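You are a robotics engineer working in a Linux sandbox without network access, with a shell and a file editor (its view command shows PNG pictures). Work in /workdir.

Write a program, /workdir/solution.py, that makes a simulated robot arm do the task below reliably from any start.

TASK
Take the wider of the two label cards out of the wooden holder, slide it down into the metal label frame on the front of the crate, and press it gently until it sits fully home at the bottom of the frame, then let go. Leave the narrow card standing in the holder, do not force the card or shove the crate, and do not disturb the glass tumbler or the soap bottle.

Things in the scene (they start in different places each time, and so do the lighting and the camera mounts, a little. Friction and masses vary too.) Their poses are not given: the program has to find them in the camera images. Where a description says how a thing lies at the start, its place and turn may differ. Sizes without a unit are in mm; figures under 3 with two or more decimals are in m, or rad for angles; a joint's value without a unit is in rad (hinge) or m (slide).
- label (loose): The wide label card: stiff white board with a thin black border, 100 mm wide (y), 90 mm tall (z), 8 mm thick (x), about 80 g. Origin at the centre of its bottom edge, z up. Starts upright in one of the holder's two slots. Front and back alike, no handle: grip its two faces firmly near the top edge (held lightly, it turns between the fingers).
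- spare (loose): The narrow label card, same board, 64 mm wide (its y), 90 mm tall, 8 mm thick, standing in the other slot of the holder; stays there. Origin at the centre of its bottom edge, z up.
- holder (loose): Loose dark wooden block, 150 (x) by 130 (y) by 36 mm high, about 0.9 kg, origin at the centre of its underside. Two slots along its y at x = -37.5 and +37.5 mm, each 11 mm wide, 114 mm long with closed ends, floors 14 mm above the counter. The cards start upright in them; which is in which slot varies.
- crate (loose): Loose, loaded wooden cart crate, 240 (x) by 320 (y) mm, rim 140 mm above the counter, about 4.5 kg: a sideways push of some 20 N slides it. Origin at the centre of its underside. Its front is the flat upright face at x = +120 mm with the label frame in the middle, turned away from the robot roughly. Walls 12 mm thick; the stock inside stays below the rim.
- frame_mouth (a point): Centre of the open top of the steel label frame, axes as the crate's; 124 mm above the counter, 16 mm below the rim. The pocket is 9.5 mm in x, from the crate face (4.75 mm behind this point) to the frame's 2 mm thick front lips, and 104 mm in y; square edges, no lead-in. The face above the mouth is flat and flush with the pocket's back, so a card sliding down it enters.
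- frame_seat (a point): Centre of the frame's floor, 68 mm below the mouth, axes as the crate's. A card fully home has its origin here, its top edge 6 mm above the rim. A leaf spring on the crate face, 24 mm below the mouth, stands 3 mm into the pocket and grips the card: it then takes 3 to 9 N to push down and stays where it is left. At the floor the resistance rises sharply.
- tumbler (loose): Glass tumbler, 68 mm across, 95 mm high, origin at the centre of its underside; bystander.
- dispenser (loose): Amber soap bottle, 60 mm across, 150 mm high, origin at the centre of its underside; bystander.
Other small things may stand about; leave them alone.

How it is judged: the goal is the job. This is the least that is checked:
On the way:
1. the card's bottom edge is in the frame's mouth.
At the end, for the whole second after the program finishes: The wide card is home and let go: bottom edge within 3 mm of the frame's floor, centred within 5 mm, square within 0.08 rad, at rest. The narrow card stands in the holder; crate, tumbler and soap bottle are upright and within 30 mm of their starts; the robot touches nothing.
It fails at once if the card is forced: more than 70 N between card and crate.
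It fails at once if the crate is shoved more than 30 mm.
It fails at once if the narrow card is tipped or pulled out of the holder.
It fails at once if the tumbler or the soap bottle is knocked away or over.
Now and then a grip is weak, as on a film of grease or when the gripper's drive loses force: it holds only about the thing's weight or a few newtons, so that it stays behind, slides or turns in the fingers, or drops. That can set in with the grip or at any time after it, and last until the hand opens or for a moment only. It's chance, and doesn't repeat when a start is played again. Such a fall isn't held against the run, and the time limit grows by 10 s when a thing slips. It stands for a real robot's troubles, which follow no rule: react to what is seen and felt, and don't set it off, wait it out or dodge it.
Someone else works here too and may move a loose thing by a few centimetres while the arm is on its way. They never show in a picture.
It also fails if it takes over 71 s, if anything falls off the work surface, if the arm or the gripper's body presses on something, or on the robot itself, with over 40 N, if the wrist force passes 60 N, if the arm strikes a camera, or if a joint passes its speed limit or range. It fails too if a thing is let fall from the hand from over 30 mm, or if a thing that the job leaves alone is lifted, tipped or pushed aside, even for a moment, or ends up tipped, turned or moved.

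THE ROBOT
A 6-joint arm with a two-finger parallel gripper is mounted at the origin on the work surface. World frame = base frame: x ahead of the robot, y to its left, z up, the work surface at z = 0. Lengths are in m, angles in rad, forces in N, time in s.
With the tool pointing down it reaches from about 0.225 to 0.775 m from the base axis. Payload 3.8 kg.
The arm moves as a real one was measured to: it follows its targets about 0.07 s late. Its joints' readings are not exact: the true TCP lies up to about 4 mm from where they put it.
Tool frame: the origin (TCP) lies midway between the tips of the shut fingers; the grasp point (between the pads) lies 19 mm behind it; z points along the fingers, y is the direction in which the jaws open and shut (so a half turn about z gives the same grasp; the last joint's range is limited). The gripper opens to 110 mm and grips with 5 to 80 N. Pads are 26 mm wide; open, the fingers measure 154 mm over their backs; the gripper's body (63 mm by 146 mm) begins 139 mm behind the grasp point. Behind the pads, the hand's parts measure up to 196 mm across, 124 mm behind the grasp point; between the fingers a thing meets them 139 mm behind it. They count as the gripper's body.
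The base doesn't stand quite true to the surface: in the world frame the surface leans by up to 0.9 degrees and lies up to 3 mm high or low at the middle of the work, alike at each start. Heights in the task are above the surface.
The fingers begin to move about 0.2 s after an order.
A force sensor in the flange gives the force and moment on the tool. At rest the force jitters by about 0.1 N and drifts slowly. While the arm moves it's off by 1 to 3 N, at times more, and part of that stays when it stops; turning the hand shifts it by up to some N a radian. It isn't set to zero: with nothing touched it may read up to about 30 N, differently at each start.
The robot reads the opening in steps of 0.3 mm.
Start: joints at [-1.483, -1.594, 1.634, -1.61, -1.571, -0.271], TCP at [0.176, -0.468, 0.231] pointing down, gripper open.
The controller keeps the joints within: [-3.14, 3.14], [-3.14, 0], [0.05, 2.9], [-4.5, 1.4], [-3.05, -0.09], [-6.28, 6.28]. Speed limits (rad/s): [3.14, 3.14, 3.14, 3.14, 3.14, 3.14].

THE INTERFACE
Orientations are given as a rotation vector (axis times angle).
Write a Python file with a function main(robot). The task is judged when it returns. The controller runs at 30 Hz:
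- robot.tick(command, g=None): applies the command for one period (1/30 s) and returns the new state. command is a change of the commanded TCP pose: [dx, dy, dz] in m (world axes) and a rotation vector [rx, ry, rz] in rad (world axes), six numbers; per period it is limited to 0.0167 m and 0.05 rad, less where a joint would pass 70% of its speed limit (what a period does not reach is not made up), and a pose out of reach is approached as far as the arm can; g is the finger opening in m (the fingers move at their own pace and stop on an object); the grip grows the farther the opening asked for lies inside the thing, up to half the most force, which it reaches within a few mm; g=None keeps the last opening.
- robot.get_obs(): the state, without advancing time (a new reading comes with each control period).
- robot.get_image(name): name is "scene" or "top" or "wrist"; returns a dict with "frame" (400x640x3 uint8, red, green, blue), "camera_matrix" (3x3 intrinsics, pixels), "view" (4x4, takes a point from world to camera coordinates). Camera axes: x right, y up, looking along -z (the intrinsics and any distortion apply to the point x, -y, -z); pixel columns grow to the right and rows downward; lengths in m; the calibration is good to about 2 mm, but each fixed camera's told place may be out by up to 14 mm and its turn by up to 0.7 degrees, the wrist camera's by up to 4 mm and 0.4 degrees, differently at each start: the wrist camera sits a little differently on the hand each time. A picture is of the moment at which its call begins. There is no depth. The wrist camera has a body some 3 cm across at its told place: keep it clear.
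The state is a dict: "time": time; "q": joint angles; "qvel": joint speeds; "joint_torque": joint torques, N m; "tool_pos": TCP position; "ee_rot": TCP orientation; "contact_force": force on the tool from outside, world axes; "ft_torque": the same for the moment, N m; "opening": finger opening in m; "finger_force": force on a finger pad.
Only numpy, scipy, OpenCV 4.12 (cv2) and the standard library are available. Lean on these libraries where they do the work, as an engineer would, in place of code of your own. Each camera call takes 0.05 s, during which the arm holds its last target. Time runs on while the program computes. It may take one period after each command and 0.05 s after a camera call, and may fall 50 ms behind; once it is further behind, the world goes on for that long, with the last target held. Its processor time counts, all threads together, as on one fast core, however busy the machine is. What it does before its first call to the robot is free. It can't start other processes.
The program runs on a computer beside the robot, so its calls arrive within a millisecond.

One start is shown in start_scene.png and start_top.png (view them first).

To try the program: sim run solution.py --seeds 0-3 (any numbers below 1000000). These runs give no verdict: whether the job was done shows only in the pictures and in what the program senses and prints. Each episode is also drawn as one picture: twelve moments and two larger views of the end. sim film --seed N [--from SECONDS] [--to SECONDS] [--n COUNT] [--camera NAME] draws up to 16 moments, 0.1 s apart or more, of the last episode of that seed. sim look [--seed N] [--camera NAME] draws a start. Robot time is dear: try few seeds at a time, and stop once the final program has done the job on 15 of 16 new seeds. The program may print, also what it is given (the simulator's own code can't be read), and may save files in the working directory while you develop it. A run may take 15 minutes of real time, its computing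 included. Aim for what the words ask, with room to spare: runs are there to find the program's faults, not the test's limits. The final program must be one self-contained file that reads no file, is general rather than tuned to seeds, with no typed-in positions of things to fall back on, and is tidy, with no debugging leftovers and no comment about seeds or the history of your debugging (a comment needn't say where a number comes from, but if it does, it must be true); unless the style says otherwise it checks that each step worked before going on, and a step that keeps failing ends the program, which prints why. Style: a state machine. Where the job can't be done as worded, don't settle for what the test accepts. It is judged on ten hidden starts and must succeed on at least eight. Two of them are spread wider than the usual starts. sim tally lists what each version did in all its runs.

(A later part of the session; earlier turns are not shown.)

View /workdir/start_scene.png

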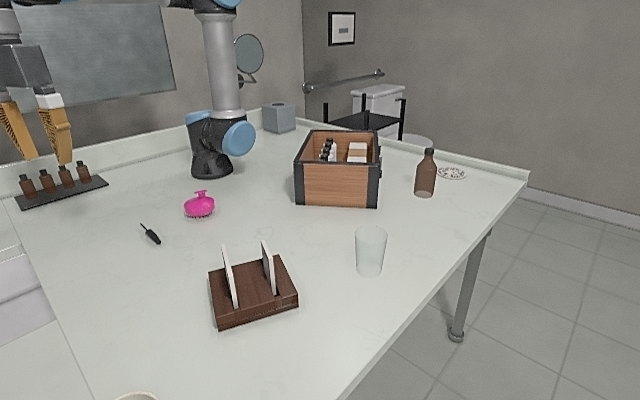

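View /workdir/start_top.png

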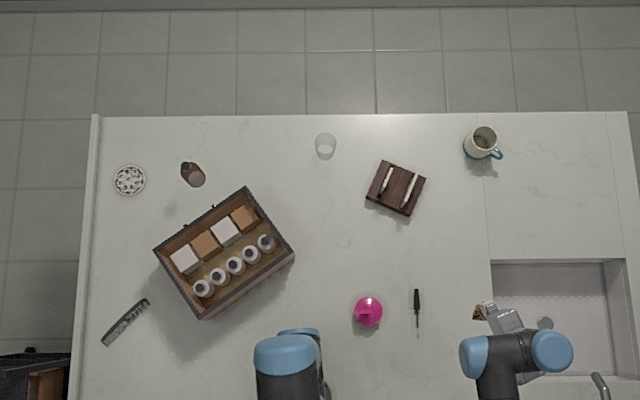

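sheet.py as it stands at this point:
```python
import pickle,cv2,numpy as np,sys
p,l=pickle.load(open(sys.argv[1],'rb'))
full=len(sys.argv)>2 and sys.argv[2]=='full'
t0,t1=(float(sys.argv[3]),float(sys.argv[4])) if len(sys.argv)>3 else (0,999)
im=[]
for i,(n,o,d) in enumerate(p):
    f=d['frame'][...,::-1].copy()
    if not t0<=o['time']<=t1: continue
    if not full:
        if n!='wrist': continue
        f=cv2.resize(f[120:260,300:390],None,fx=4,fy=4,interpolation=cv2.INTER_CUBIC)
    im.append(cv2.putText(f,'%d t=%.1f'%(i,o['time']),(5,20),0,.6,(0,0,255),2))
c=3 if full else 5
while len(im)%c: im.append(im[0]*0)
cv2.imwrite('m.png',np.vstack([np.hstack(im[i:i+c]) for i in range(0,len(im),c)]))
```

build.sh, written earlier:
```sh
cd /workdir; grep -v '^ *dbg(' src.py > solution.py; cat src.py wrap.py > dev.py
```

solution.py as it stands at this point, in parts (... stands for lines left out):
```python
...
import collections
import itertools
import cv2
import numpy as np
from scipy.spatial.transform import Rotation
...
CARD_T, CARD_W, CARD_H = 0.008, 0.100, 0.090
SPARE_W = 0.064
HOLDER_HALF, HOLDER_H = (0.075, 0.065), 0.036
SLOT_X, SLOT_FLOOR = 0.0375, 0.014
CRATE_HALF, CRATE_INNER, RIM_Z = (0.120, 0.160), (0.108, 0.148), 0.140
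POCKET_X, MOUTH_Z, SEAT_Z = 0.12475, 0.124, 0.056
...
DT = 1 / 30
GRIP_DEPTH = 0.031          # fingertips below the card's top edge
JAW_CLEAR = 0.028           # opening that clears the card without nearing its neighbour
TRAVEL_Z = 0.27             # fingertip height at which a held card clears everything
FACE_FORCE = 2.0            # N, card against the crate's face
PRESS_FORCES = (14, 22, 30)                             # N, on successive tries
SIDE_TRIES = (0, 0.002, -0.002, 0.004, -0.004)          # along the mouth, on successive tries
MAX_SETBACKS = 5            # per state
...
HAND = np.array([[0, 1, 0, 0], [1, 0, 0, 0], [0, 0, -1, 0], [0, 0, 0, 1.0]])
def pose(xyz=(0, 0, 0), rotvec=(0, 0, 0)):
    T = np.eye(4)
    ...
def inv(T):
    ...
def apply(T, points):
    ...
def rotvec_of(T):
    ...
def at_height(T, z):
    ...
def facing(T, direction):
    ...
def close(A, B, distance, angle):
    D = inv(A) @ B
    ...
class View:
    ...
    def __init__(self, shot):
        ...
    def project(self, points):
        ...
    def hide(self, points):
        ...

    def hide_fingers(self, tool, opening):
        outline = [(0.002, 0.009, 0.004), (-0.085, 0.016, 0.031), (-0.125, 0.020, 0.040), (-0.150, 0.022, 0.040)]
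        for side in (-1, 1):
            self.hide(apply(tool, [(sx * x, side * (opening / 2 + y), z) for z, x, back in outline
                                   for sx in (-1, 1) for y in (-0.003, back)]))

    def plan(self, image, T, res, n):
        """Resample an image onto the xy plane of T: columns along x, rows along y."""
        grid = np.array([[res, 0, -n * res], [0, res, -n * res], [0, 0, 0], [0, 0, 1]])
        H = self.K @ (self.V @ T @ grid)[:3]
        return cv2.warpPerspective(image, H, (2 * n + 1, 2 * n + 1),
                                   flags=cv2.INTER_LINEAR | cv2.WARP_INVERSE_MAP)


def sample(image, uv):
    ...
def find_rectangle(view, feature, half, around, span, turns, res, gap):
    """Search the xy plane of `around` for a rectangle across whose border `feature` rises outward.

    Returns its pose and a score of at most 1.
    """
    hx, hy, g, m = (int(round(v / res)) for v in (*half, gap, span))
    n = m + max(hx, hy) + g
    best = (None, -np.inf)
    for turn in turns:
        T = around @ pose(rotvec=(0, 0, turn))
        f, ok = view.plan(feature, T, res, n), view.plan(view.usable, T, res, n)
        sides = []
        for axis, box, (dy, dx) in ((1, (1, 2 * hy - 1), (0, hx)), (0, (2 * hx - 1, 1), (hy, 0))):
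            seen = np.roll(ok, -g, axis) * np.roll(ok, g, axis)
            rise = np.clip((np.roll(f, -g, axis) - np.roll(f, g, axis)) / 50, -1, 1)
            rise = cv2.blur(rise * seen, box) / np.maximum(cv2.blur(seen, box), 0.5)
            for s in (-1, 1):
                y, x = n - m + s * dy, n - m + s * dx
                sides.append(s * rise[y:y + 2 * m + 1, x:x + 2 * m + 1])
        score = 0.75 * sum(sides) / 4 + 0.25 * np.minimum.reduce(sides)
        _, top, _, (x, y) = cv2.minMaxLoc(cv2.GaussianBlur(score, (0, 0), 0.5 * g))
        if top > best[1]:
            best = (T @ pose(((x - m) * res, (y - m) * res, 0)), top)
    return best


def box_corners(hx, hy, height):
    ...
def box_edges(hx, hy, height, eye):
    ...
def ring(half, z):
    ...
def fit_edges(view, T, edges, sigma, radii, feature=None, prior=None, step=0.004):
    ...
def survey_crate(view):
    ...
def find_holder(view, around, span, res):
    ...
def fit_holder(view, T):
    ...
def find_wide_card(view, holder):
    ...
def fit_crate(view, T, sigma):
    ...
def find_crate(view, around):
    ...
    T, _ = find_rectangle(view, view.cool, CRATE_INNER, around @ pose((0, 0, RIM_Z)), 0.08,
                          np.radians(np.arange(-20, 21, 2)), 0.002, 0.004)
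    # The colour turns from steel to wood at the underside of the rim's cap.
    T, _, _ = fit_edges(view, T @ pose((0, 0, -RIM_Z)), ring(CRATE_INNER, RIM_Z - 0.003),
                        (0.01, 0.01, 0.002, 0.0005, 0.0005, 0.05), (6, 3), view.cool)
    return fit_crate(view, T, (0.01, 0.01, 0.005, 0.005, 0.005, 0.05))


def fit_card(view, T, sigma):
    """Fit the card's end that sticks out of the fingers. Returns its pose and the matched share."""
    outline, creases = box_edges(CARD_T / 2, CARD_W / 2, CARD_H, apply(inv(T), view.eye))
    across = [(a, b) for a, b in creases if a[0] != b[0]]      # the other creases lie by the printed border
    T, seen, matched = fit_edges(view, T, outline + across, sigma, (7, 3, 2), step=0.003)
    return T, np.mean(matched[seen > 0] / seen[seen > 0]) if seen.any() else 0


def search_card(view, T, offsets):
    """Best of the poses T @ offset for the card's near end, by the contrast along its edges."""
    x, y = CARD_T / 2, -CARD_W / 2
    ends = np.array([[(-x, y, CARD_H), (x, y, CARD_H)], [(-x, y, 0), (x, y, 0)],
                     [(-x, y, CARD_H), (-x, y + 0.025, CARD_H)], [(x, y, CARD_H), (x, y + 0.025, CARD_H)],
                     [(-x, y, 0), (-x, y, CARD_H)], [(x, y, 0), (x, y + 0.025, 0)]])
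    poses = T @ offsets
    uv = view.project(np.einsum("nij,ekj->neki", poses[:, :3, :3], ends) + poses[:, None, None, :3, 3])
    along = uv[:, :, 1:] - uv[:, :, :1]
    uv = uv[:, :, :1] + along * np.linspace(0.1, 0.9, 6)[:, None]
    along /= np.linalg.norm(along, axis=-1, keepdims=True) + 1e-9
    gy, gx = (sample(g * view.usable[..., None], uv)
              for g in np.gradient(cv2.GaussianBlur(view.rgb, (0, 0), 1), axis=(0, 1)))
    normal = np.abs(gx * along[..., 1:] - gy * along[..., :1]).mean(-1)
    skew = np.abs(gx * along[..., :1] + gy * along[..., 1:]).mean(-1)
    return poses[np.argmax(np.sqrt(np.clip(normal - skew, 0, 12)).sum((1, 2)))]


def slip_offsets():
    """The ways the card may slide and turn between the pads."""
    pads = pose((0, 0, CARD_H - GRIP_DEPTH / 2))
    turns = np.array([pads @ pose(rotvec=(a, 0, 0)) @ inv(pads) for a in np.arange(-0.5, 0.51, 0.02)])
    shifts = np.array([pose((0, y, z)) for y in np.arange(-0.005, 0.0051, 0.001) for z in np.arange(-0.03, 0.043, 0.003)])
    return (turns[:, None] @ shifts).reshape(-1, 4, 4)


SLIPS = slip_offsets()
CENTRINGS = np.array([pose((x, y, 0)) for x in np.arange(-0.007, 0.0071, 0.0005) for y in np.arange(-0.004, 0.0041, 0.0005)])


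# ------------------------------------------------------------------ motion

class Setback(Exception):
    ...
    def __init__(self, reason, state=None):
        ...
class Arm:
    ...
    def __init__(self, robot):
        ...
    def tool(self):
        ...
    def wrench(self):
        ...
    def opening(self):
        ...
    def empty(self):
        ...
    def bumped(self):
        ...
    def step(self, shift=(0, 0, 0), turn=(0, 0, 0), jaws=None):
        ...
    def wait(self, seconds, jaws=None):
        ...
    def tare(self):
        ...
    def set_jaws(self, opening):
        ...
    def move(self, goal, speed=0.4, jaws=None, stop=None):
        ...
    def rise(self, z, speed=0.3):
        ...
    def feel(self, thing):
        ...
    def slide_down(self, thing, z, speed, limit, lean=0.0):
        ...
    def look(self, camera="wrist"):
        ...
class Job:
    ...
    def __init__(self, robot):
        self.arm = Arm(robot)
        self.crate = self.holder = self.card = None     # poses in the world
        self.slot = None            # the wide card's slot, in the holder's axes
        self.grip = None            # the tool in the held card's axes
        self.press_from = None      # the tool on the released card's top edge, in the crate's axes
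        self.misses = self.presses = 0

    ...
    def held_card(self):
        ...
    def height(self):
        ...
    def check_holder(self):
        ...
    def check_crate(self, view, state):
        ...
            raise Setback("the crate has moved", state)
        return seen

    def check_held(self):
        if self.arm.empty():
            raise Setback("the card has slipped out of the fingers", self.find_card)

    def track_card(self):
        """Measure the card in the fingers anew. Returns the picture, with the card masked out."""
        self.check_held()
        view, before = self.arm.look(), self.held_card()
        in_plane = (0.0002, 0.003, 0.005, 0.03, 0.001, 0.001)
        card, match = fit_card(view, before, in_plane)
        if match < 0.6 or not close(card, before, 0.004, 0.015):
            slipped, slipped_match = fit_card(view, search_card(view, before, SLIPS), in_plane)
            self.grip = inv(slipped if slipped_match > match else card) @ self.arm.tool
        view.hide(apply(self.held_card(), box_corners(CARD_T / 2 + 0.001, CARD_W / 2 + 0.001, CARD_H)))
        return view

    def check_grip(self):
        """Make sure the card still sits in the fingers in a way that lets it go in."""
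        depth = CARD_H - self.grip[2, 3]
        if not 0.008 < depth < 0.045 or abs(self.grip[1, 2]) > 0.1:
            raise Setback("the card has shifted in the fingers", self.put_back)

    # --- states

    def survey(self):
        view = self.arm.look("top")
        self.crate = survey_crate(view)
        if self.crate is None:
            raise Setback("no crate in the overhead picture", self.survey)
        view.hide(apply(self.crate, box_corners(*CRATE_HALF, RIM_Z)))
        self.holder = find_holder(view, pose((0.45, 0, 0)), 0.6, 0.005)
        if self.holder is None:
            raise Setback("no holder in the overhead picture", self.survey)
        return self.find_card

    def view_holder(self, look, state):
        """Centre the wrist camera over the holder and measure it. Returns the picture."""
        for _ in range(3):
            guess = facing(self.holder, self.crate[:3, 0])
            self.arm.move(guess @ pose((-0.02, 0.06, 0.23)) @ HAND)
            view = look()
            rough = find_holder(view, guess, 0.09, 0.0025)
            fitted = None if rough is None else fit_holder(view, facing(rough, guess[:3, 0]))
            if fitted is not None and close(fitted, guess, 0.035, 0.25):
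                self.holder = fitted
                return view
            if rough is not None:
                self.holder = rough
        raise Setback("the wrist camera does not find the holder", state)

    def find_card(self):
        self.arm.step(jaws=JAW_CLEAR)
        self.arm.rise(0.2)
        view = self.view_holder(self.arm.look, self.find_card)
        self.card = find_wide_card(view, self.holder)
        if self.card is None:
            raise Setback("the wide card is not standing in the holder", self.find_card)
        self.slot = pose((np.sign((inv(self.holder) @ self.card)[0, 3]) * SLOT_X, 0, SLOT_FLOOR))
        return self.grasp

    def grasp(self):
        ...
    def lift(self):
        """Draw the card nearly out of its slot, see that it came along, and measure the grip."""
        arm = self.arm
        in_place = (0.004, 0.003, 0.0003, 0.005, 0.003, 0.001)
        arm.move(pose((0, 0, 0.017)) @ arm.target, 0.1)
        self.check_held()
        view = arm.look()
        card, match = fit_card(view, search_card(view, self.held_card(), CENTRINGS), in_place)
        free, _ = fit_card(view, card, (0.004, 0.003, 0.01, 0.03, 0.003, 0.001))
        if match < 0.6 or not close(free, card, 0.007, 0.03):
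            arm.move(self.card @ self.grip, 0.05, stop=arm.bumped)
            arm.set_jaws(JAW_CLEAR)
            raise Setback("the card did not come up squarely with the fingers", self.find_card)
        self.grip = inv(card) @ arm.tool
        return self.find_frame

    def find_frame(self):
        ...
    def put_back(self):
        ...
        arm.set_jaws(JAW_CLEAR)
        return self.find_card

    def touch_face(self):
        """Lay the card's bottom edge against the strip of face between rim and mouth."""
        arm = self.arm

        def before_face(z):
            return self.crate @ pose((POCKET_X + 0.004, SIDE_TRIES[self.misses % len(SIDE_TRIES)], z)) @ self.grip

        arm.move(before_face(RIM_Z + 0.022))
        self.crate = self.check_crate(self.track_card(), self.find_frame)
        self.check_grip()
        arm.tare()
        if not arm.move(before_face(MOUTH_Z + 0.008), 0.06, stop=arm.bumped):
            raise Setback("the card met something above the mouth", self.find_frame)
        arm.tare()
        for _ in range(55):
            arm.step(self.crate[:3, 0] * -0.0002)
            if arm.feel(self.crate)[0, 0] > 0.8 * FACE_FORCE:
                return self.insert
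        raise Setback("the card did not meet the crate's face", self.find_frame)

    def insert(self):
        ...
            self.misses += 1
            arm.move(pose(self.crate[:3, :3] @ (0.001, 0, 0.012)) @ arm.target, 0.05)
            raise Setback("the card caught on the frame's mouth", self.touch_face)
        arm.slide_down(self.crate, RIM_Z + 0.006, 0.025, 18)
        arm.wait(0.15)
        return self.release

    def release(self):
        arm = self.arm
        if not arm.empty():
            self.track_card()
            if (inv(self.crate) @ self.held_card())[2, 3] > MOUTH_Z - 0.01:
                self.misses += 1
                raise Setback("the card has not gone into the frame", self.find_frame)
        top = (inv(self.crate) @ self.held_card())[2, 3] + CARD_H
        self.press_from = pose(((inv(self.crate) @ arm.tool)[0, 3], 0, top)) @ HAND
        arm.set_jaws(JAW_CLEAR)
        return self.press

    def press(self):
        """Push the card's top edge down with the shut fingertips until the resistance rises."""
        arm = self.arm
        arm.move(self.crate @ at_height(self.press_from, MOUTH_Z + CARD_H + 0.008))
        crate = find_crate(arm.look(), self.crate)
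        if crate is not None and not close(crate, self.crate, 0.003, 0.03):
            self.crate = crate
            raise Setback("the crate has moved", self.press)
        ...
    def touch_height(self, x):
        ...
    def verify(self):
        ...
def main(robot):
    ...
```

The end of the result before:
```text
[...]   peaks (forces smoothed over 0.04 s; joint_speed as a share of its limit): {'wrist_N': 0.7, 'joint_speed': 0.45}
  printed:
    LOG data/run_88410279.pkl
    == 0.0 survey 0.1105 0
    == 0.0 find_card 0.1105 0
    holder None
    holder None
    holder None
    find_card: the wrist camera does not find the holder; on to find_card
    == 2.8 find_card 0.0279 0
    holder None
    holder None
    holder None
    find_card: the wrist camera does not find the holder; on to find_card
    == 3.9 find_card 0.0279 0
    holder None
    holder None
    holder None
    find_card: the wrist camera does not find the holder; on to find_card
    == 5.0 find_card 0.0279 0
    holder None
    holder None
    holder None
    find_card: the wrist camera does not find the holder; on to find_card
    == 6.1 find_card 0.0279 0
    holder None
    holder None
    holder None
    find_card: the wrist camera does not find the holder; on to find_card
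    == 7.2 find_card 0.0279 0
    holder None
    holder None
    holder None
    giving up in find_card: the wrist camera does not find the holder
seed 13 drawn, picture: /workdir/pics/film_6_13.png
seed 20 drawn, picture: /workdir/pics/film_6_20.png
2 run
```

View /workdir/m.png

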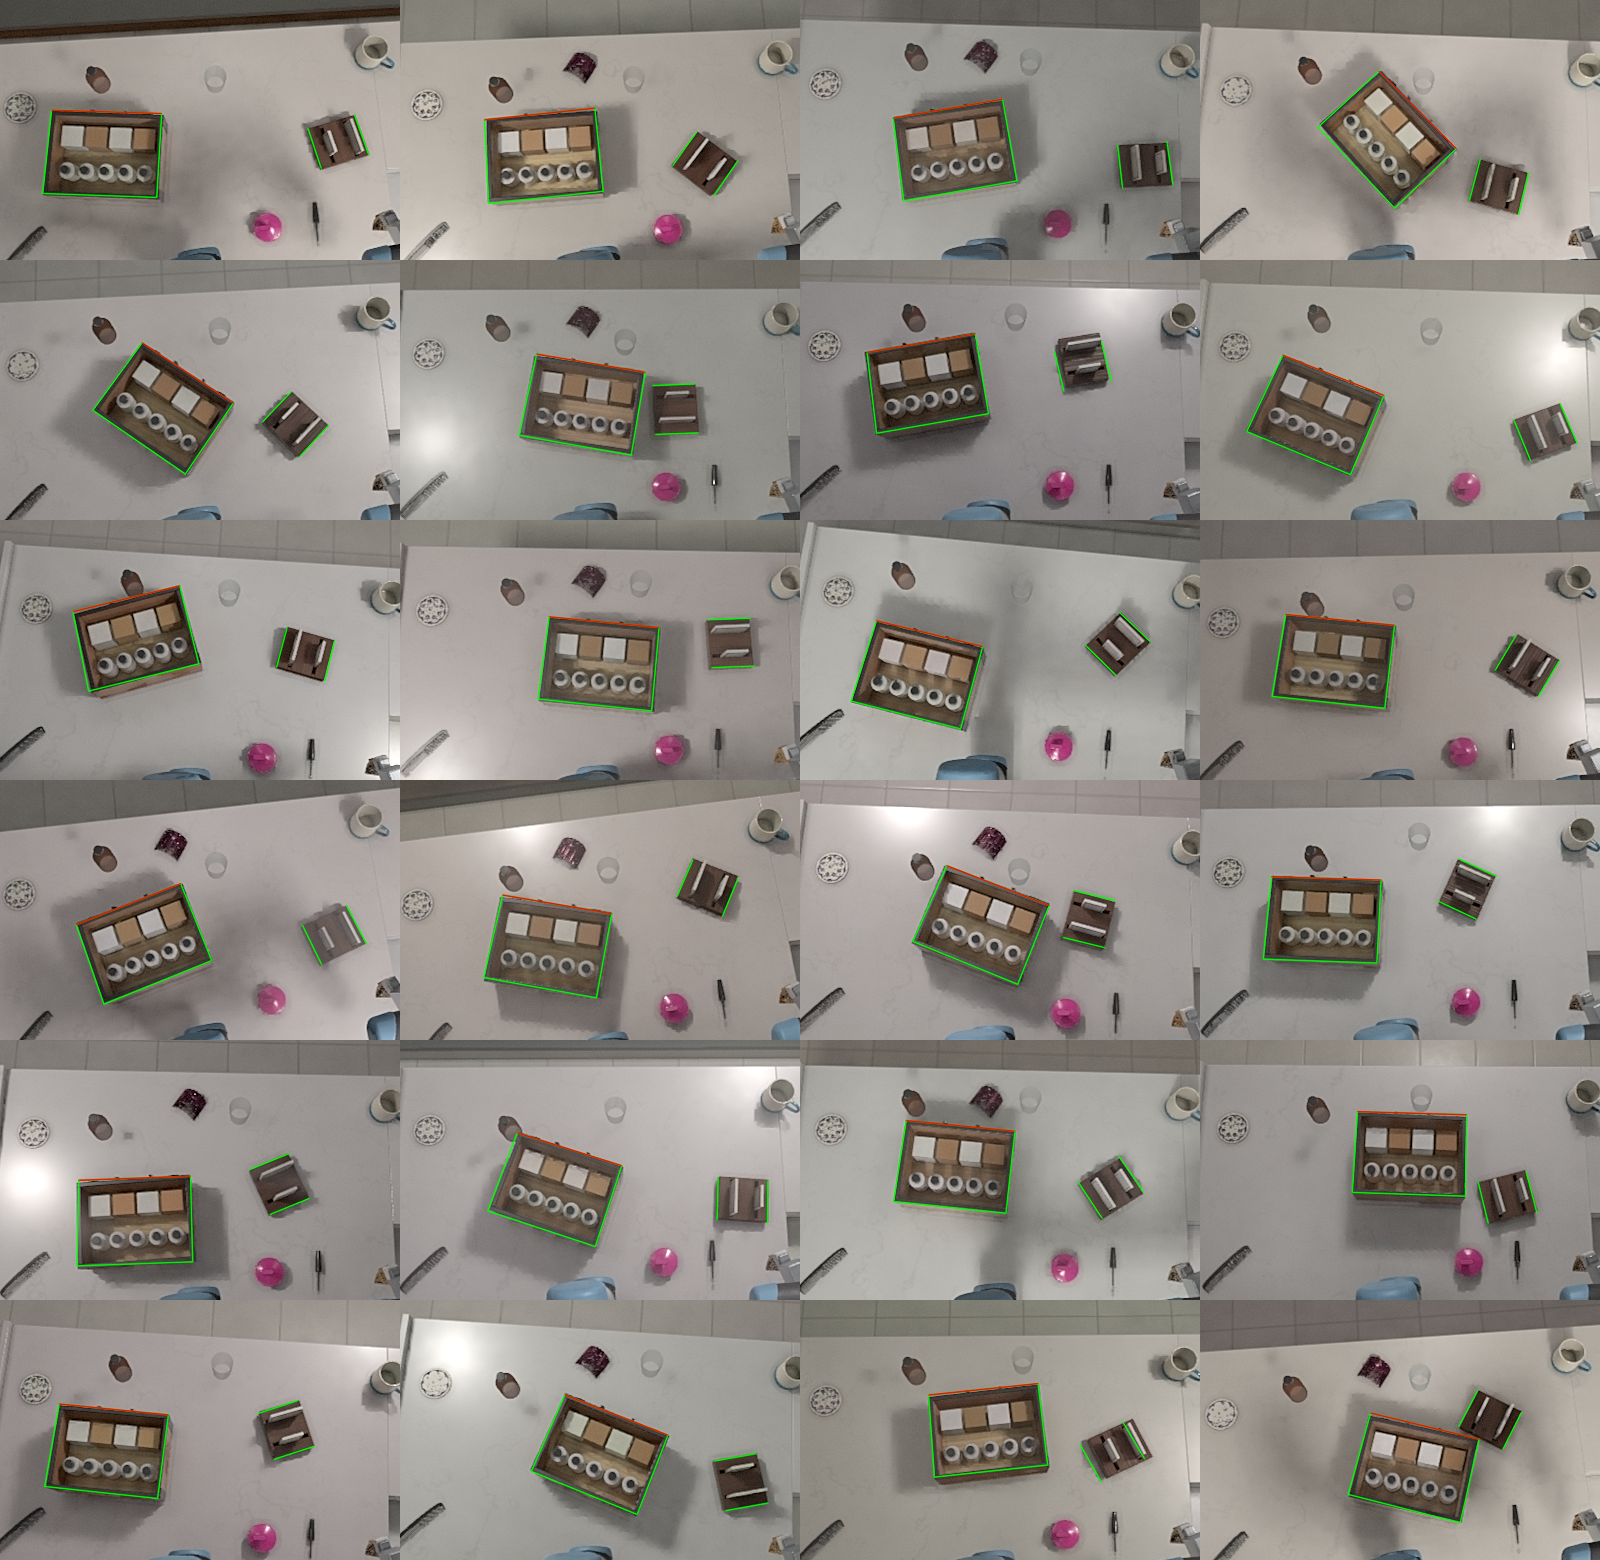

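```bash
cd /workdir; python3 sheet.py data/run_88410279.pkl full 0 2.5; cp m.png m2.png; python3 sheet.py data/run_88410317.pkl
```

View /workdir/m2.png

View /workdir/m.png

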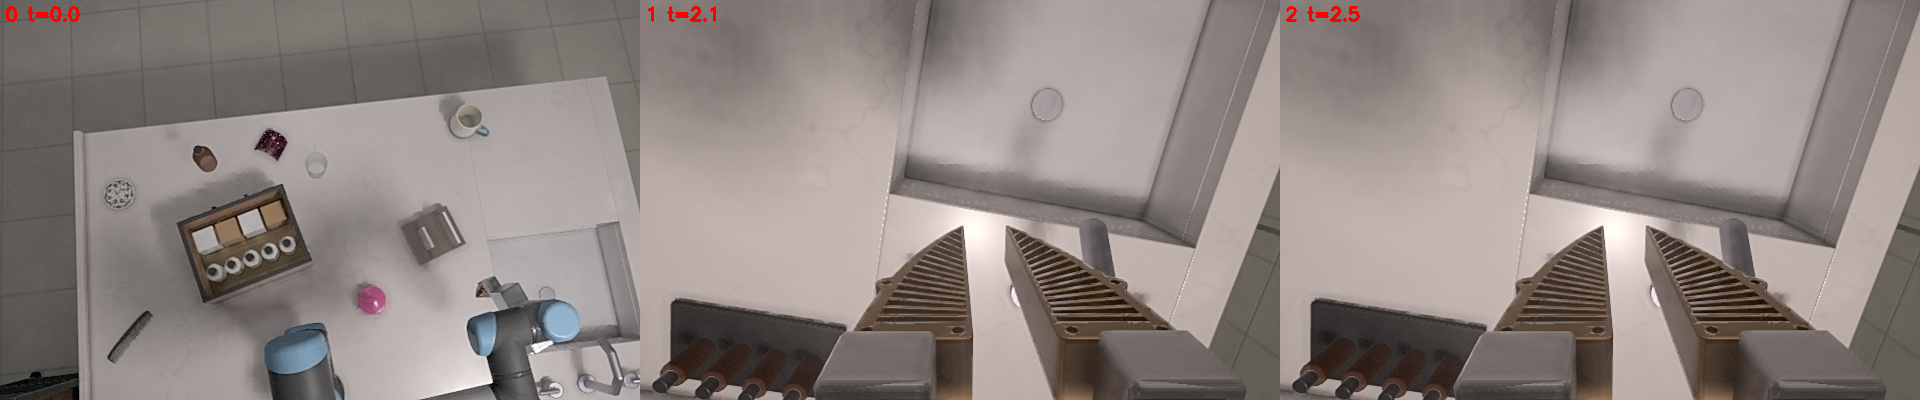

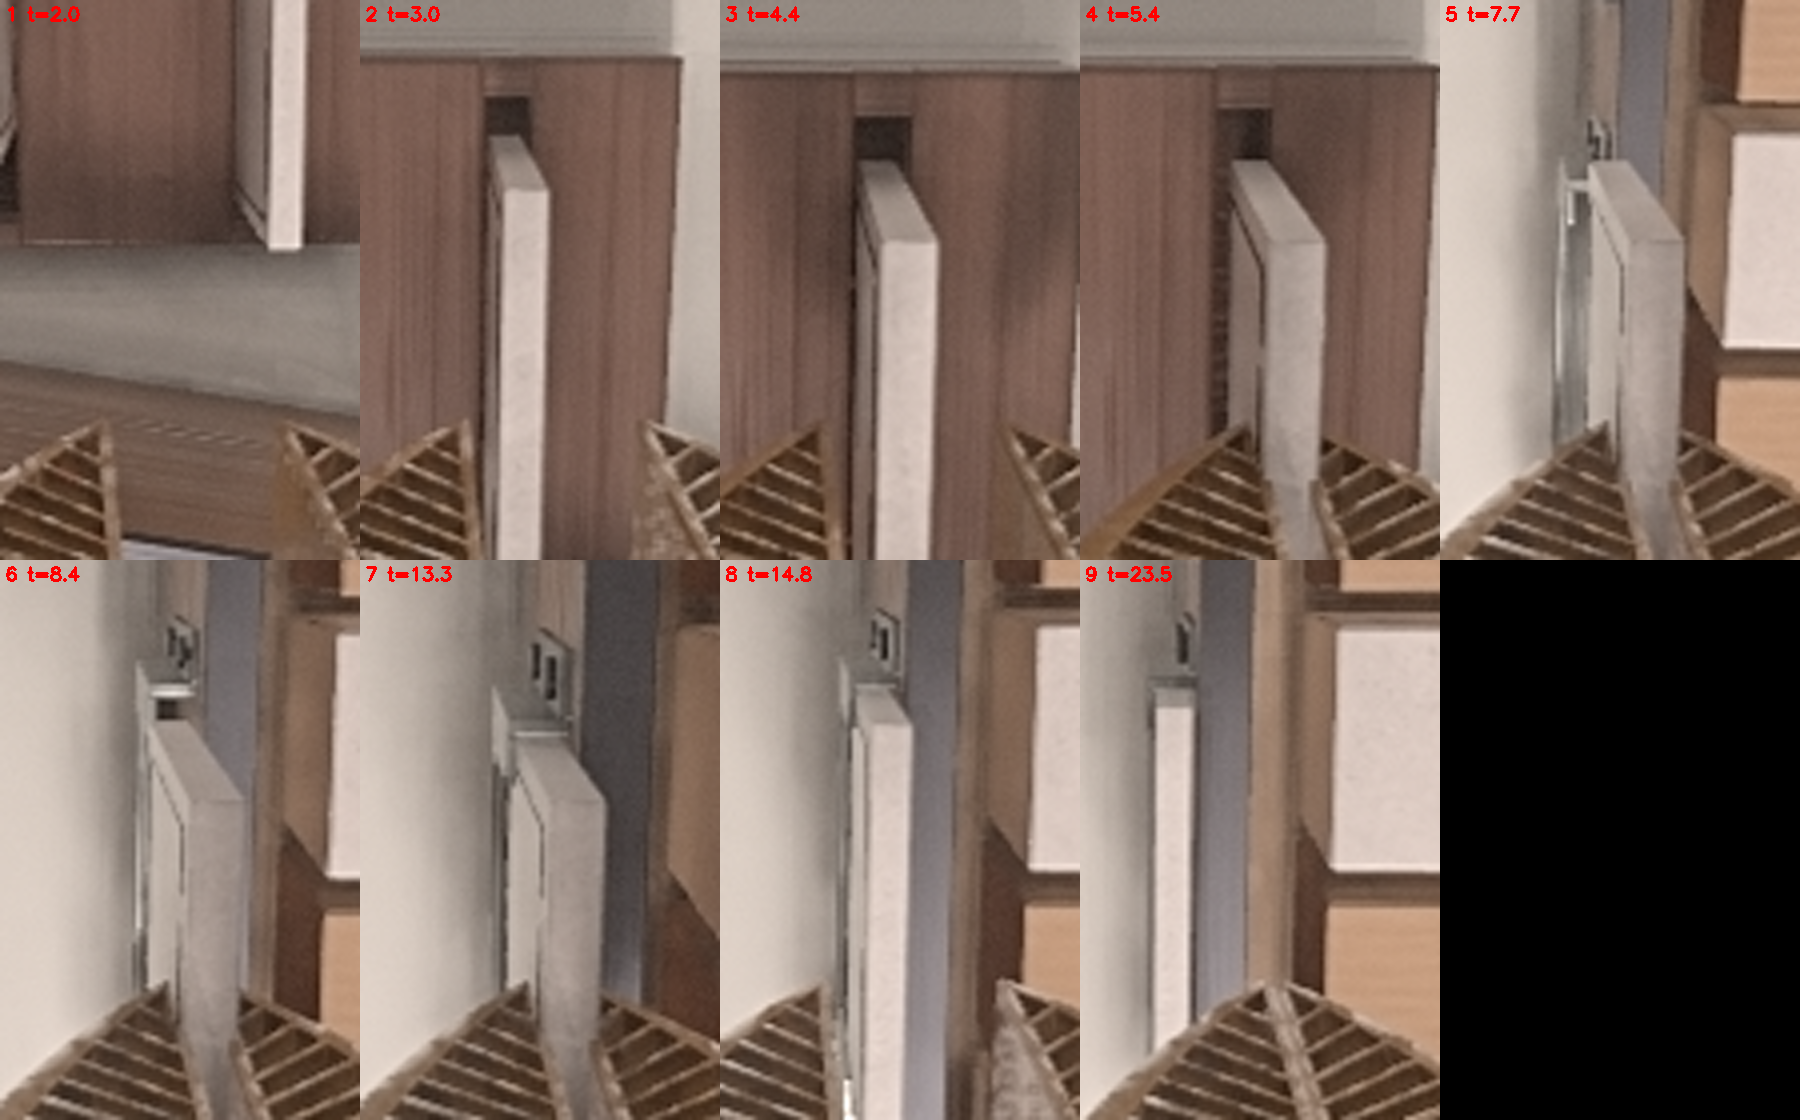

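```bash
cd /workdir; cat > ed.py <<'E'
def edit(pairs,f='/workdir/src.py'):
    s=open(f).read()
    for a,b in pairs:
        assert s.count(a)==1,(s.count(a),a)
        s=s.replace(a,b)
    open(f,'w').write(s)
def between(a,b,f='/workdir/src.py'):
    s=open(f).read(); i=s.index(a); return s[i:s.index(b,i)]
E
python3 - <<'E'
from ed import *
edit([
('''    def plan(self''','''    def hide_arm(self, tool):
        """Mask out the arm, folded as at the start, from its base to above the hand."""
        block = box_corners(0.1, 0.1, 0.2)
        self.hide(np.vstack([block, block + (0, 0, 0.45), block + tool[:3, 3] + (0, 0, 0.22)]))

    def plan(self'''),
("np.roll(f, g, axis)) / 50","np.roll(f, g, axis)) / 35"),
(between("def fit_card","def search_card"),'''def fit_card(view, T, sigma, top_only=False):
    """Fit the card's end that sticks out of the fingers. Returns its pose and the matched share."""
    outline, creases = box_edges(CARD_T / 2, CARD_W / 2, CARD_H, apply(inv(T), view.eye))
    # The edges of the face towards the camera are left out: they lie too near its printed border.
    edges = [(a, b) for a, b in outline + creases if a[0] < 0 and (a[2] > 0 or not top_only)]
    T, seen, matched = fit_edges(view, T, edges, sigma, (5, 3, 2), step=0.003)
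    return T, matched.sum() / max(seen.sum(), 1)


'''),
(between("    def track_card","    def check_grip"),'''    def track_card(self):
        """Measure the card in the fingers anew. Returns the picture, with the card masked out."""
        self.check_held()
        view, before = self.arm.look(), self.held_card()
        card, match = fit_card(view, before, IN_PLANE)
        dbg('track', inv(before) @ card, match)
        if match < 0.7 or not close(card, before, 0.004, 0.015):
            slipped, slipped_match = fit_card(view, search_card(view, before, SLIPS), IN_PLANE)
            dbg('slipped', inv(before) @ slipped, slipped_match)
            self.grip = inv(slipped if slipped_match > match else card) @ self.arm.tool
        view.hide(apply(self.held_card(), box_corners(CARD_T / 2 + 0.001, CARD_W / 2 + 0.001, CARD_H)))
        return view

'''),
("SLIPS = slip_offsets()","IN_PLANE = (0.00005, 0.003, 0.008, 0.03, 0.0003, 0.001)     # freedom of a card between the pads\nSLIPS = slip_offsets()"),
(between("    def survey(self)","    def view_holder"),'''    def survey(self):
        self.overview = self.arm.look("top")
        self.overview.hide_arm(self.arm.tool)
        self.crate = survey_crate(self.overview)
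        if self.crate is None:
            raise Setback("no crate in the overhead picture", self.survey)
        self.overview.hide(apply(self.crate, box_corners(*CRATE_HALF, RIM_Z)))
        return self.spot_holder

    def spot_holder(self):
        """Take the likeliest place for the holder that has not been tried yet."""
        self.holder = find_holder(self.overview, pose((0.45, 0, 0)), 0.6, 0.005)
        if self.holder is None:
            raise Setback("no holder in the overhead picture")
        self.overview.hide(apply(self.holder, box_corners(*HOLDER_HALF, HOLDER_H)))
        return self.find_card

'''),
("self.view_holder(self.arm.look, self.find_card)","self.view_holder(self.arm.look, self.spot_holder)"),
("        self.slot = None  ","        self.overview = None        # the overhead picture, with what is accounted for masked out\n        self.slot = None  "),
(between("        in_place = (0.004","            arm.move(self.card @ self.grip, 0.05"),'''        known_depth = (0.004, 0.003, 0.0002, 0.005, 0.002, 0.001)
        view = arm.look()
        card, _ = fit_card(view, search_card(view, self.held_card(), CENTRINGS), known_depth, top_only=True)
        dbg('closed', inv(self.held_card()) @ card)
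        start, self.grip = arm.target, inv(card) @ arm.tool
        arm.move(pose((0, 0, 0.017)) @ start, 0.1)
        self.check_held()
        view = arm.look()
        free, _ = fit_card(view, self.held_card(), IN_PLANE)
        card, match = fit_card(view, self.held_card(), known_depth)
        dbg('lift', inv(self.held_card()) @ card, match, inv(self.held_card()) @ free)
        if match < 0.7 or not close(free, card, 0.006, 0.03):
'''),
("arm.move(self.card @ self.grip, 0.05, stop","arm.move(start, 0.05, stop"),
(between("\n        def before_face","            raise Setback(\"the card met something above"),'''        side = SIDE_TRIES[self.misses % len(SIDE_TRIES)]
        # Over the rim the card shows up against the crate's wood.
        arm.move(self.crate @ pose((POCKET_X - 0.008, 0, RIM_Z + 0.03)) @ self.grip)
        self.crate = self.check_crate(self.track_card(), self.find_frame)
        self.check_grip()
        arm.move(self.crate @ pose((POCKET_X + 0.004, side, RIM_Z + 0.012)) @ self.grip)
        arm.tare()
        if not arm.move(self.crate @ pose((POCKET_X + 0.003, side, MOUTH_Z + 0.008)) @ self.grip, 0.05, stop=arm.bumped):
'''),
("        if not arm.move(self.crate @ pose((POCKET_X + 0.003, side, MOUTH_Z + 0.008)) @ self.grip, 0.05, stop=arm.bumped):","        before_face = self.crate @ pose((POCKET_X + 0.003, side, MOUTH_Z + 0.008))\n        if not arm.move(before_face @ self.grip, 0.05, stop=arm.bumped):"),
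(between("    def release(self)","        self.press_from = pose("),'''    def release(self):
        """Let go, unless the card has ridden up between the fingers instead of going in."""
        arm = self.arm
        self.check_held()
        view = arm.look()
        for rise in np.arange(0, 0.05, 0.01):
            card, match = fit_card(view, self.held_card() @ pose((0, 0, rise)), IN_PLANE, top_only=True)
            dbg('release', inv(self.held_card()) @ card, match)
            if match > 0.55:
                break
        top = (inv(self.crate) @ card)[2, 3] + CARD_H
        if top - CARD_H > MOUTH_Z - 0.01:
            self.misses += 1
            raise Setback("the card has not gone into the frame", self.find_frame)
'''),
])
E
sh build.sh; sim run dev.py --seeds 20,31,16,11,0,4
```

```text
seed 20: ran (26.42 s, 0.14 s of it while the program computed)
  peaks (forces smoothed over 0.04 s; joint_speed as a share of its limit): {'wrist_N': 14.72, 'joint_speed': 0.53}
  printed:
    LOG data/run_88521376.pkl
    == 0.0 survey 0.1105 0
    == 0.0 spot_holder 0.1105 0
    == 0.0 find_card 0.1105 0
    holder [ 417.04 -405.13    2.65][ -0.11   0.11 -72.13]
    cards {(-1, 0.1): 0.26, (-1, 0.064): 0.96, (1, 0.1): 0.96, (1, 0.064): 0.54}
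    card [37.61 -3.11 14.  ][-0.    0.   -0.06] [25.  5. 25.  5.]
    == 2.4 grasp 0.0279 0
    holder check [0.02 2.51 0.29][-0.04 -0.21 -0.03]
    holder check [-0.19  0.27 -0.13][-0.43  0.11 -0.2 ]
    == 5.3 lift 0.006 40
    closed [-0.01  0.82 -0.  ][0. 0. 0.]
    lift [ 0.12 -0.48  0.01][-0.29 -0.03  0.  ] 0.9796 [ 0.   -0.52 -0.75][-0.44 -0.    0.01]
    == 5.8 find_frame 0.006 40
    track [ 0.   -0.17 -1.66][-0.27  0.    0.  ] 0.9184
    crate [453.77 156.74   3.91][-0.22  0.   14.12] [38.  0. 66. 60. 15.] [31.  0. 66. 60. 15.]
    == 9.3 touch_face 0.006 40
    track [ 0.   -0.25  1.07][-0.12 -0.    0.01] 1.0
    crate [453.55 157.02   3.8 ][-0.24  0.   14.15] [28.  0. 80. 60. 25.] [21.  0. 80. 60. 25.]
    face [123.78   0.02 132.  ][ 0.   -0.03 -0.  ] [ 2.28  0.41 -0.95  0.04 -0.95 -0.1 ]
    == 12.5 insert 0.006 40
    entered [123.85   0.15 116.96][-0.   -0.06 -0.22] [ 2.75  0.04  0.67  0.02 -0.94 -0.  ]
    inserted [125.28   0.25  87.2 ][-0.   -0.04 -0.26] [ 1.09 -0.21  2.45  0.01 -0.39 -0.  ]
    == 15.1 release 0.006 40
    release [-0.   -0.13  2.06][ 0.12 -0.    0.  ] 1.0
    == 15.8 press 0.0279 0
    crate [453.24 156.81   3.55][-0.26  0.24 14.11] [60.  9. 61. 58. 74.] [36.  9. 61. 58. 69.]
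    pressed 0.1426 [-2.91 -0.06 14.38 -0.03  1.01  0.02]
    == 21.2 verify 0.0003 7
    heights 0.1433 0.1376
    final [ 0.72 -0.48  0.01][ 0.    0.   -0.01] [21.  0. 19.  5.] [20.  0. 18.  5.]
    done: the card is home, its top edge 5.7 mm above the rim
seed 31: ran (25.29 s, 0.14 s of it while the program computed)
  peaks (forces smoothed over 0.04 s; joint_speed as a share of its limit): {'wrist_N': 15.73, 'joint_speed': 0.48}
  printed:
    LOG data/run_88521574.pkl
    == 0.0 survey 0.1105 0
    == 0.0 spot_holder 0.1105 0
    == 0.0 find_card 0.1105 0
    holder [ 578.52 -301.02    0.41][ 0.09  0.25 57.64]
    cards {(-1, 0.1): 0.9, (-1, 0.064): 0.54, (1, 0.1): 0.32, (1, 0.064): 0.88}
    card [-36.59  -1.83  13.99][-0.    0.    0.08] [25.  5. 25.  5.]
    == 2.0 grasp 0.0279 0
    holder check [ 1.47 -0.14 -0.87][ 0.1   0.23 -0.17]
    holder check [ 1.97 -0.31 -0.82][ 0.03  0.37 -0.15]
    == 4.8 lift 0.006 40
    closed [-3.19 -0.44 -0.  ][0. 0. 0.]
    lift [-0.1   0.26 -0.  ][ 0.14  0.02 -0.  ] 1.0 [-0.    0.22  0.59][ 0.19  0.   -0.  ]
    == 5.4 find_frame 0.006 40
    track [-0.   -0.12  1.64][ 0.26  0.   -0.  ] 0.98
    crate [427.03 -46.34   5.15][ -0.52   0.21 -17.57] [23.  0. 77. 60. 23.] [15.  0. 77. 60. 23.]
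    == 8.2 touch_face 0.006 40
    track [-0.   -0.17  1.65][ 0.26  0.   -0.  ] 0.98
    crate [426.94 -46.02   4.84][ -0.54   0.21 -17.54] [27.  0. 80. 60. 24.] [21.  0. 80. 60. 24.]
    face [123.87   0.01 131.98][ 0.   -0.01  0.  ] [ 1.79 -0.11 -0.47  0.02 -0.67  0.04]
    == 11.2 insert 0.006 40
    entered [123.9   -0.08 116.89][-0.   -0.04  0.03] [ 2.2   0.28  0.33  0.01 -0.75  0.  ]
    inserted [125.25  -0.28  87.17][-0.   -0.03  0.08] [ 1.07 -0.19  2.77  0.02 -0.41  0.  ]
    == 13.9 release 0.006 40
    release [-0.   -0.42  1.2 ][ 0.1 -0.  -0. ] 0.9333
    == 14.5 press 0.0279 0
    crate [425.59 -45.94   3.7 ][ -0.48   0.77 -17.59] [66. 10. 58. 57. 66.] [39. 10. 58. 57. 66.]
    pressed 0.1418 [-3.32  1.   15.39  0.3   1.1   0.01]
    == 20.0 verify 0.0003 8
    heights 0.1426 0.1369
    final [ 0.43 -1.7   0.02][0.   0.   0.04] [20.  0. 18.  5.] [20.  0. 18.  5.]
    done: the card is home, its top edge 5.7 mm above the rim
seed 16: ran (26.13 s, 0.35 s of it while the program computed)
  peaks (forces smoothed over 0.04 s; joint_speed as a share of its limit): {'wrist_N': 14.05, 'joint_speed': 0.46}
  printed:
    LOG data/run_88521575.pkl
    == 0.0 survey 0.1105 0
    == 0.0 spot_holder 0.1105 0
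    == 0.0 find_card 0.1105 0
    holder [ 566.69 -309.41    1.21][ 0.17  0.07 76.65]
    cards {(-1, 0.1): 0.24, (-1, 0.064): 0.95, (1, 0.1): 0.75, (1, 0.064): 0.45}
    card [37.93 -3.38 14.  ][ 0.   -0.   -0.08] [25.  5. 25.  5.]
    == 1.8 grasp 0.0279 0
    holder check [ 0.95 -0.27  1.32][ 0.25  0.18 -0.04]
    holder check [ 1.38 -0.72  0.95][-0.01  0.18 -0.07]
    == 4.8 lift 0.006 40
    closed [ 0.45 -0.65 -0.  ][0.01 0.   0.  ]
    lift [ 0.14  0.75 -0.  ][ 0.35 -0.06  0.  ] 1.0 [ 0.    0.97 -0.27][ 0.5  -0.    0.01]
    == 5.3 find_frame 0.006 40
    track [-0.    1.05 -4.25][ 1.08  0.   -0.  ] 0.88
    slipped [-0.    1.08 -5.  ][ 1.06  0.   -0.  ] 0.88
    crate [562.1  197.78   4.36][-0.05  0.02 19.07] [39.  0. 65. 60. 14.] [28.  0. 65. 49. 14.]
    == 8.3 touch_face 0.0057 40
    track [-0.   -0.09  1.04][-0.31  0.   -0.  ] 1.0
    crate [562.18 198.24   4.72][-0.09  0.03 19.1 ] [27.  0. 80. 60. 24.] [18.  0. 80. 60. 23.]
    face [123.06   0.02 131.92][ 0.   -0.01  0.  ] [ 1.67 -0.13 -0.65  0.01 -0.63  0.01]
    == 11.7 insert 0.0057 40
    entered [122.98   0.03 116.92][-0.   -0.05  0.03] [ 2.26 -0.23  0.46  0.   -0.91  0.  ]
    inserted [124.43  -0.13  82.98][-0.   -0.04  0.02] [ 1.05  0.28  2.51  0.   -0.46 -0.  ]
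    == 14.5 release 0.0057 40
    release [-0.   -0.67  1.91][ 0.28 -0.   -0.  ] 0.8125
    == 15.2 press 0.0279 0
    crate [560.97 197.46   3.47][-0.18  0.51 19.1 ] [59.  9. 62. 58. 74.] [33.  9. 62. 58. 67.]
    pressed 0.1391 [-3.73 -0.35 14.26 -0.04  1.28  0.01]
    == 21.0 verify 0.0003 8
    heights 0.1411 0.1355
    final [ 0.12 -1.51 -0.02][0.   0.   0.11] [21.  0. 19.  5.] [21.  0. 19.  5.]
    done: the card is home, its top edge 5.6 mm above the rim
seed 11: ran (26.01 s, 0.29 s of it while the program computed)
  peaks (forces smoothed over 0.04 s; joint_speed as a share of its limit): {'wrist_N': 14.79, 'joint_speed': 0.51}
  printed:
    LOG data/run_88521608.pkl
    == 0.0 survey 0.1105 0
    == 0.0 spot_holder 0.1105 0
    == 0.0 find_card 0.1105 0
    holder [ 387.78 -287.15    0.65][  -0.21    0.26 -103.92]
    cards {(-1, 0.1): 0.84, (-1, 0.064): 0.52, (1, 0.1): 0.21, (1, 0.064): 0.95}
    card [-37.52   1.25  13.99][-0.    0.    0.05] [24.  5. 25.  5.]
    == 3.2 grasp 0.0279 0
    holder check [0.66 1.87 0.2 ][ 0.02  0.07 -0.11]
    holder check [0.65 2.75 0.49][-0.08  0.08  0.02]
    == 6.1 lift 0.006 40
    closed [-1.44 -0.74 -0.  ][ 0.02  0.   -0.  ]
    lift [0.15 1.06 0.01][-0.34 -0.02  0.  ] 0.9592 [ 0.    0.95 -0.59][-0.66 -0.    0.01]
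    == 6.6 find_frame 0.006 40
    track [-0.   -0.58  1.23][-0.57  0.   -0.  ] 0.9388
    crate [508.29  50.34   1.71][ -0.36   0.24 -46.02] [39.  0. 63. 60. 33.] [30.  0. 63. 47. 30.]
    == 9.1 touch_face 0.006 40
    track [-0.   -0.65  1.33][-0.56  0.   -0.  ] 0.9796
    crate [508.78  50.52   1.92][ -0.39   0.26 -46.05] [28.  0. 80. 60. 25.] [23.  0. 80. 47. 25.]
    face [123.52  -0.03 131.98][-0.   -0.02 -0.  ] [ 1.97  0.36 -0.71  0.08 -0.74  0.03]
    == 12.3 insert 0.006 40
    entered [123.53  -0.05 116.95][ 0.01 -0.05  0.02] [ 2.52 -0.36  0.8   0.01 -0.91  0.  ]
    inserted [124.89  -0.03  87.26][ 0.01 -0.05  0.08] [ 1.23  0.2   2.82 -0.   -0.6  -0.  ]
    == 15.0 release 0.006 40
    release [-0.   -0.22  1.71][ 0.11 -0.   -0.  ] 1.0
    == 15.6 press 0.0279 0
    crate [507.44  51.25   0.37][ -0.48   0.73 -45.86] [62.  9. 60. 58. 74.] [41.  9. 60. 58. 70.]
    pressed 0.1442 [-2.66 -1.86 14.83 -0.54  0.85  0.02]
    == 20.8 verify 0.0003 7
    heights 0.145 0.1393
    final [-0.11 -0.81  0.01][ 0.   -0.    0.03] [20.  0. 19.  5.] [20.  0. 19.  5.]
    done: the card is home, its top edge 5.7 mm above the rim
seed 0: ran (25.28 s, 0.2 s of it while the program computed)
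  peaks (forces smoothed over 0.04 s; joint_speed as a share of its limit): {'wrist_N': 14.49, 'joint_speed': 0.45}
  printed:
    LOG data/run_88546705.pkl
    == 0.0 survey 0.1105 0
    == 0.0 spot_holder 0.1105 0
    == 0.0 find_card 0.1105 0
    holder [ 584.99 -237.97    1.54][ -0.03   0.17 -24.8 ]
    cards {(-1, 0.1): 0.36, (-1, 0.064): 0.95, (1, 0.1): 0.77, (1, 0.064): 0.49}
    card [37.56 -3.09 13.98][-0.    0.    0.19] [25.  5. 24.  5.]
    == 2.5 grasp 0.0279 0
    holder check [-0.43  0.66 -0.79][-0.28  0.27  0.11]
    holder check [-0.51  0.95 -0.83][-0.28  0.29  0.11]
    == 5.4 lift 0.006 40
    closed [-0.9   1.38  0.  ][-0.01  0.   -0.  ]
    lift [ 0.12 -0.42  0.01][-0.21 -0.02 -0.  ] 0.898 [ 0.   -0.52 -0.9 ][-0.4  -0.    0.01]
    == 5.9 find_frame 0.006 40
    track [ 0.   -0.26 -0.91][-0.25 -0.    0.01] 1.0
    crate [557.96  55.26   2.04][ -0.13   0.   -16.7 ] [21.  0. 73. 60. 18.] [17.  0. 73. 60. 18.]
    == 8.2 touch_face 0.006 40
    track [ 0.   -0.23 -0.59][-0.22 -0.    0.01] 1.0
    crate [557.75  55.68   1.85][ -0.15   0.01 -16.71] [27.  0. 80. 60. 24.] [22.  0. 80. 52. 22.]
    face [122.87  -0.01 131.92][ 0.   -0.01 -0.  ] [ 1.8   0.25 -1.3   0.07 -0.79 -0.02]
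    == 11.4 insert 0.006 40
    entered [122.84   0.07 116.94][ 0.   -0.05 -0.02] [ 2.09  0.19  1.1   0.02 -0.9  -0.  ]
    inserted [124.17   0.16  87.26][ 0.   -0.05 -0.06] [ 0.95  0.33  2.87  0.02 -0.49  0.  ]
    == 14.1 release 0.006 40
    release [-0.   -0.1   0.36][ 0.02 -0.   -0.  ] 1.0
    == 14.7 press 0.0279 0
    crate [556.42  55.38   0.6 ][ -0.37   0.31 -16.51] [61.  9. 61. 58. 74.] [37.  9. 61. 58. 65.]
    pressed 0.1433 [-2.54 -1.02 14.81 -0.4   0.9  -0.  ]
    == 20.0 verify 0.0003 7
    heights 0.1442 0.1383
    final [-0.01 -0.87 -0.02][ 0.   -0.    0.11] [21.  0. 19.  5.] [21.  0. 19.  5.]
    done: the card is home, its top edge 5.9 mm above the rim
seed 4: ran (24.36 s, 0.17 s of it while the program computed)
  peaks (forces smoothed over 0.04 s; joint_speed as a share of its limit): {'wrist_N': 14.49, 'joint_speed': 0.49}
  printed:
    LOG data/run_88546961.pkl
    == 0.0 survey 0.1105 0
    == 0.0 spot_holder 0.1105 0
    == 0.0 find_card 0.1105 0
    holder [ 458.87 -338.54   -1.66][ 0.13  0.24 32.43]
    cards {(-1, 0.1): 0.9, (-1, 0.064): 0.54, (1, 0.1): 0.3, (1, 0.064): 0.75}
    card [-36.95   0.27  14.  ][-0.    0.   -0.03] [25.  5. 25.  5.]
    == 1.6 grasp 0.0279 0
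    holder check [ 0.56  1.2  -0.26][ 0.45 -0.15  0.04]
    holder check [ 0.82  0.59 -0.41][ 0.45 -0.25  0.12]
    == 4.4 lift 0.006 40
    closed [ 0.23 -0.27  0.  ][-0.  0.  0.]
    lift [ 0.05 -0.05  0.  ][-0.01 -0.05  0.  ] 0.98 [ 0.   -0.05  0.26][ 0.01 -0.    0.  ]
    == 5.0 find_frame 0.006 40
    track [ 0.   -0.35 -0.34][-0.5 -0.   0. ] 0.8367
    crate [582.06 134.34  -3.08][ -0.48   0.19 -23.63] [42.  0. 69. 60. 36.] [32.  0. 69. 60. 30.]
    == 8.0 touch_face 0.006 40
    track [ 0.   -0.15 -0.26][ 0.09 -0.    0.01] 1.0
    crate [582.09 134.64  -2.87][ -0.48   0.2  -23.63] [28.  0. 80. 60. 25.] [26.  0. 80. 60. 24.]
    face [123.87  -0.02 131.94][-0.   -0.01 -0.01] [ 1.94  0.42 -0.56  0.07 -0.62 -0.07]
    == 11.1 insert 0.006 40
    entered [123.79   0.13 116.89][ 0.   -0.04 -0.15] [ 2.03  0.08  0.81  0.01 -0.7  -0.01]
    inserted [125.23   0.39  87.26][ 0.01 -0.04 -0.25] [ 1.05  0.18  2.71 -0.   -0.37 -0.  ]
    == 13.8 release 0.006 40
    release [-0.   -0.31  1.17][ 0.24 -0.    0.  ] 1.0
    == 14.4 press 0.0279 0
    crate [581.72 134.56  -3.18][ -0.53   0.32 -23.57] [60. 10. 61. 58. 74.] [34. 10. 61. 58. 66.]
    pressed 0.1481 [-2.47  0.02 14.33  0.04  0.8   0.  ]
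    == 19.1 verify 0.0003 7
    heights 0.149 0.1431
    final [ 0.5  -0.15  0.04][-0.    0.   -0.03] [21.  0. 19.  5.] [21.  0. 16.  5.]
    done: the card is home, its top edge 5.9 mm above the rim
seed 0 drawn, picture: /workdir/pics/film_12_0.png
seed 4 drawn, picture: /workdir/pics/film_12_4.png
seed 11 drawn, picture: /workdir/pics/film_12_11.png
seed 16 drawn, picture: /workdir/pics/film_12_16.png
seed 20 drawn, picture: /workdir/pics/film_12_20.png
seed 31 drawn, picture: /workdir/pics/film_12_31.png
6 run
```

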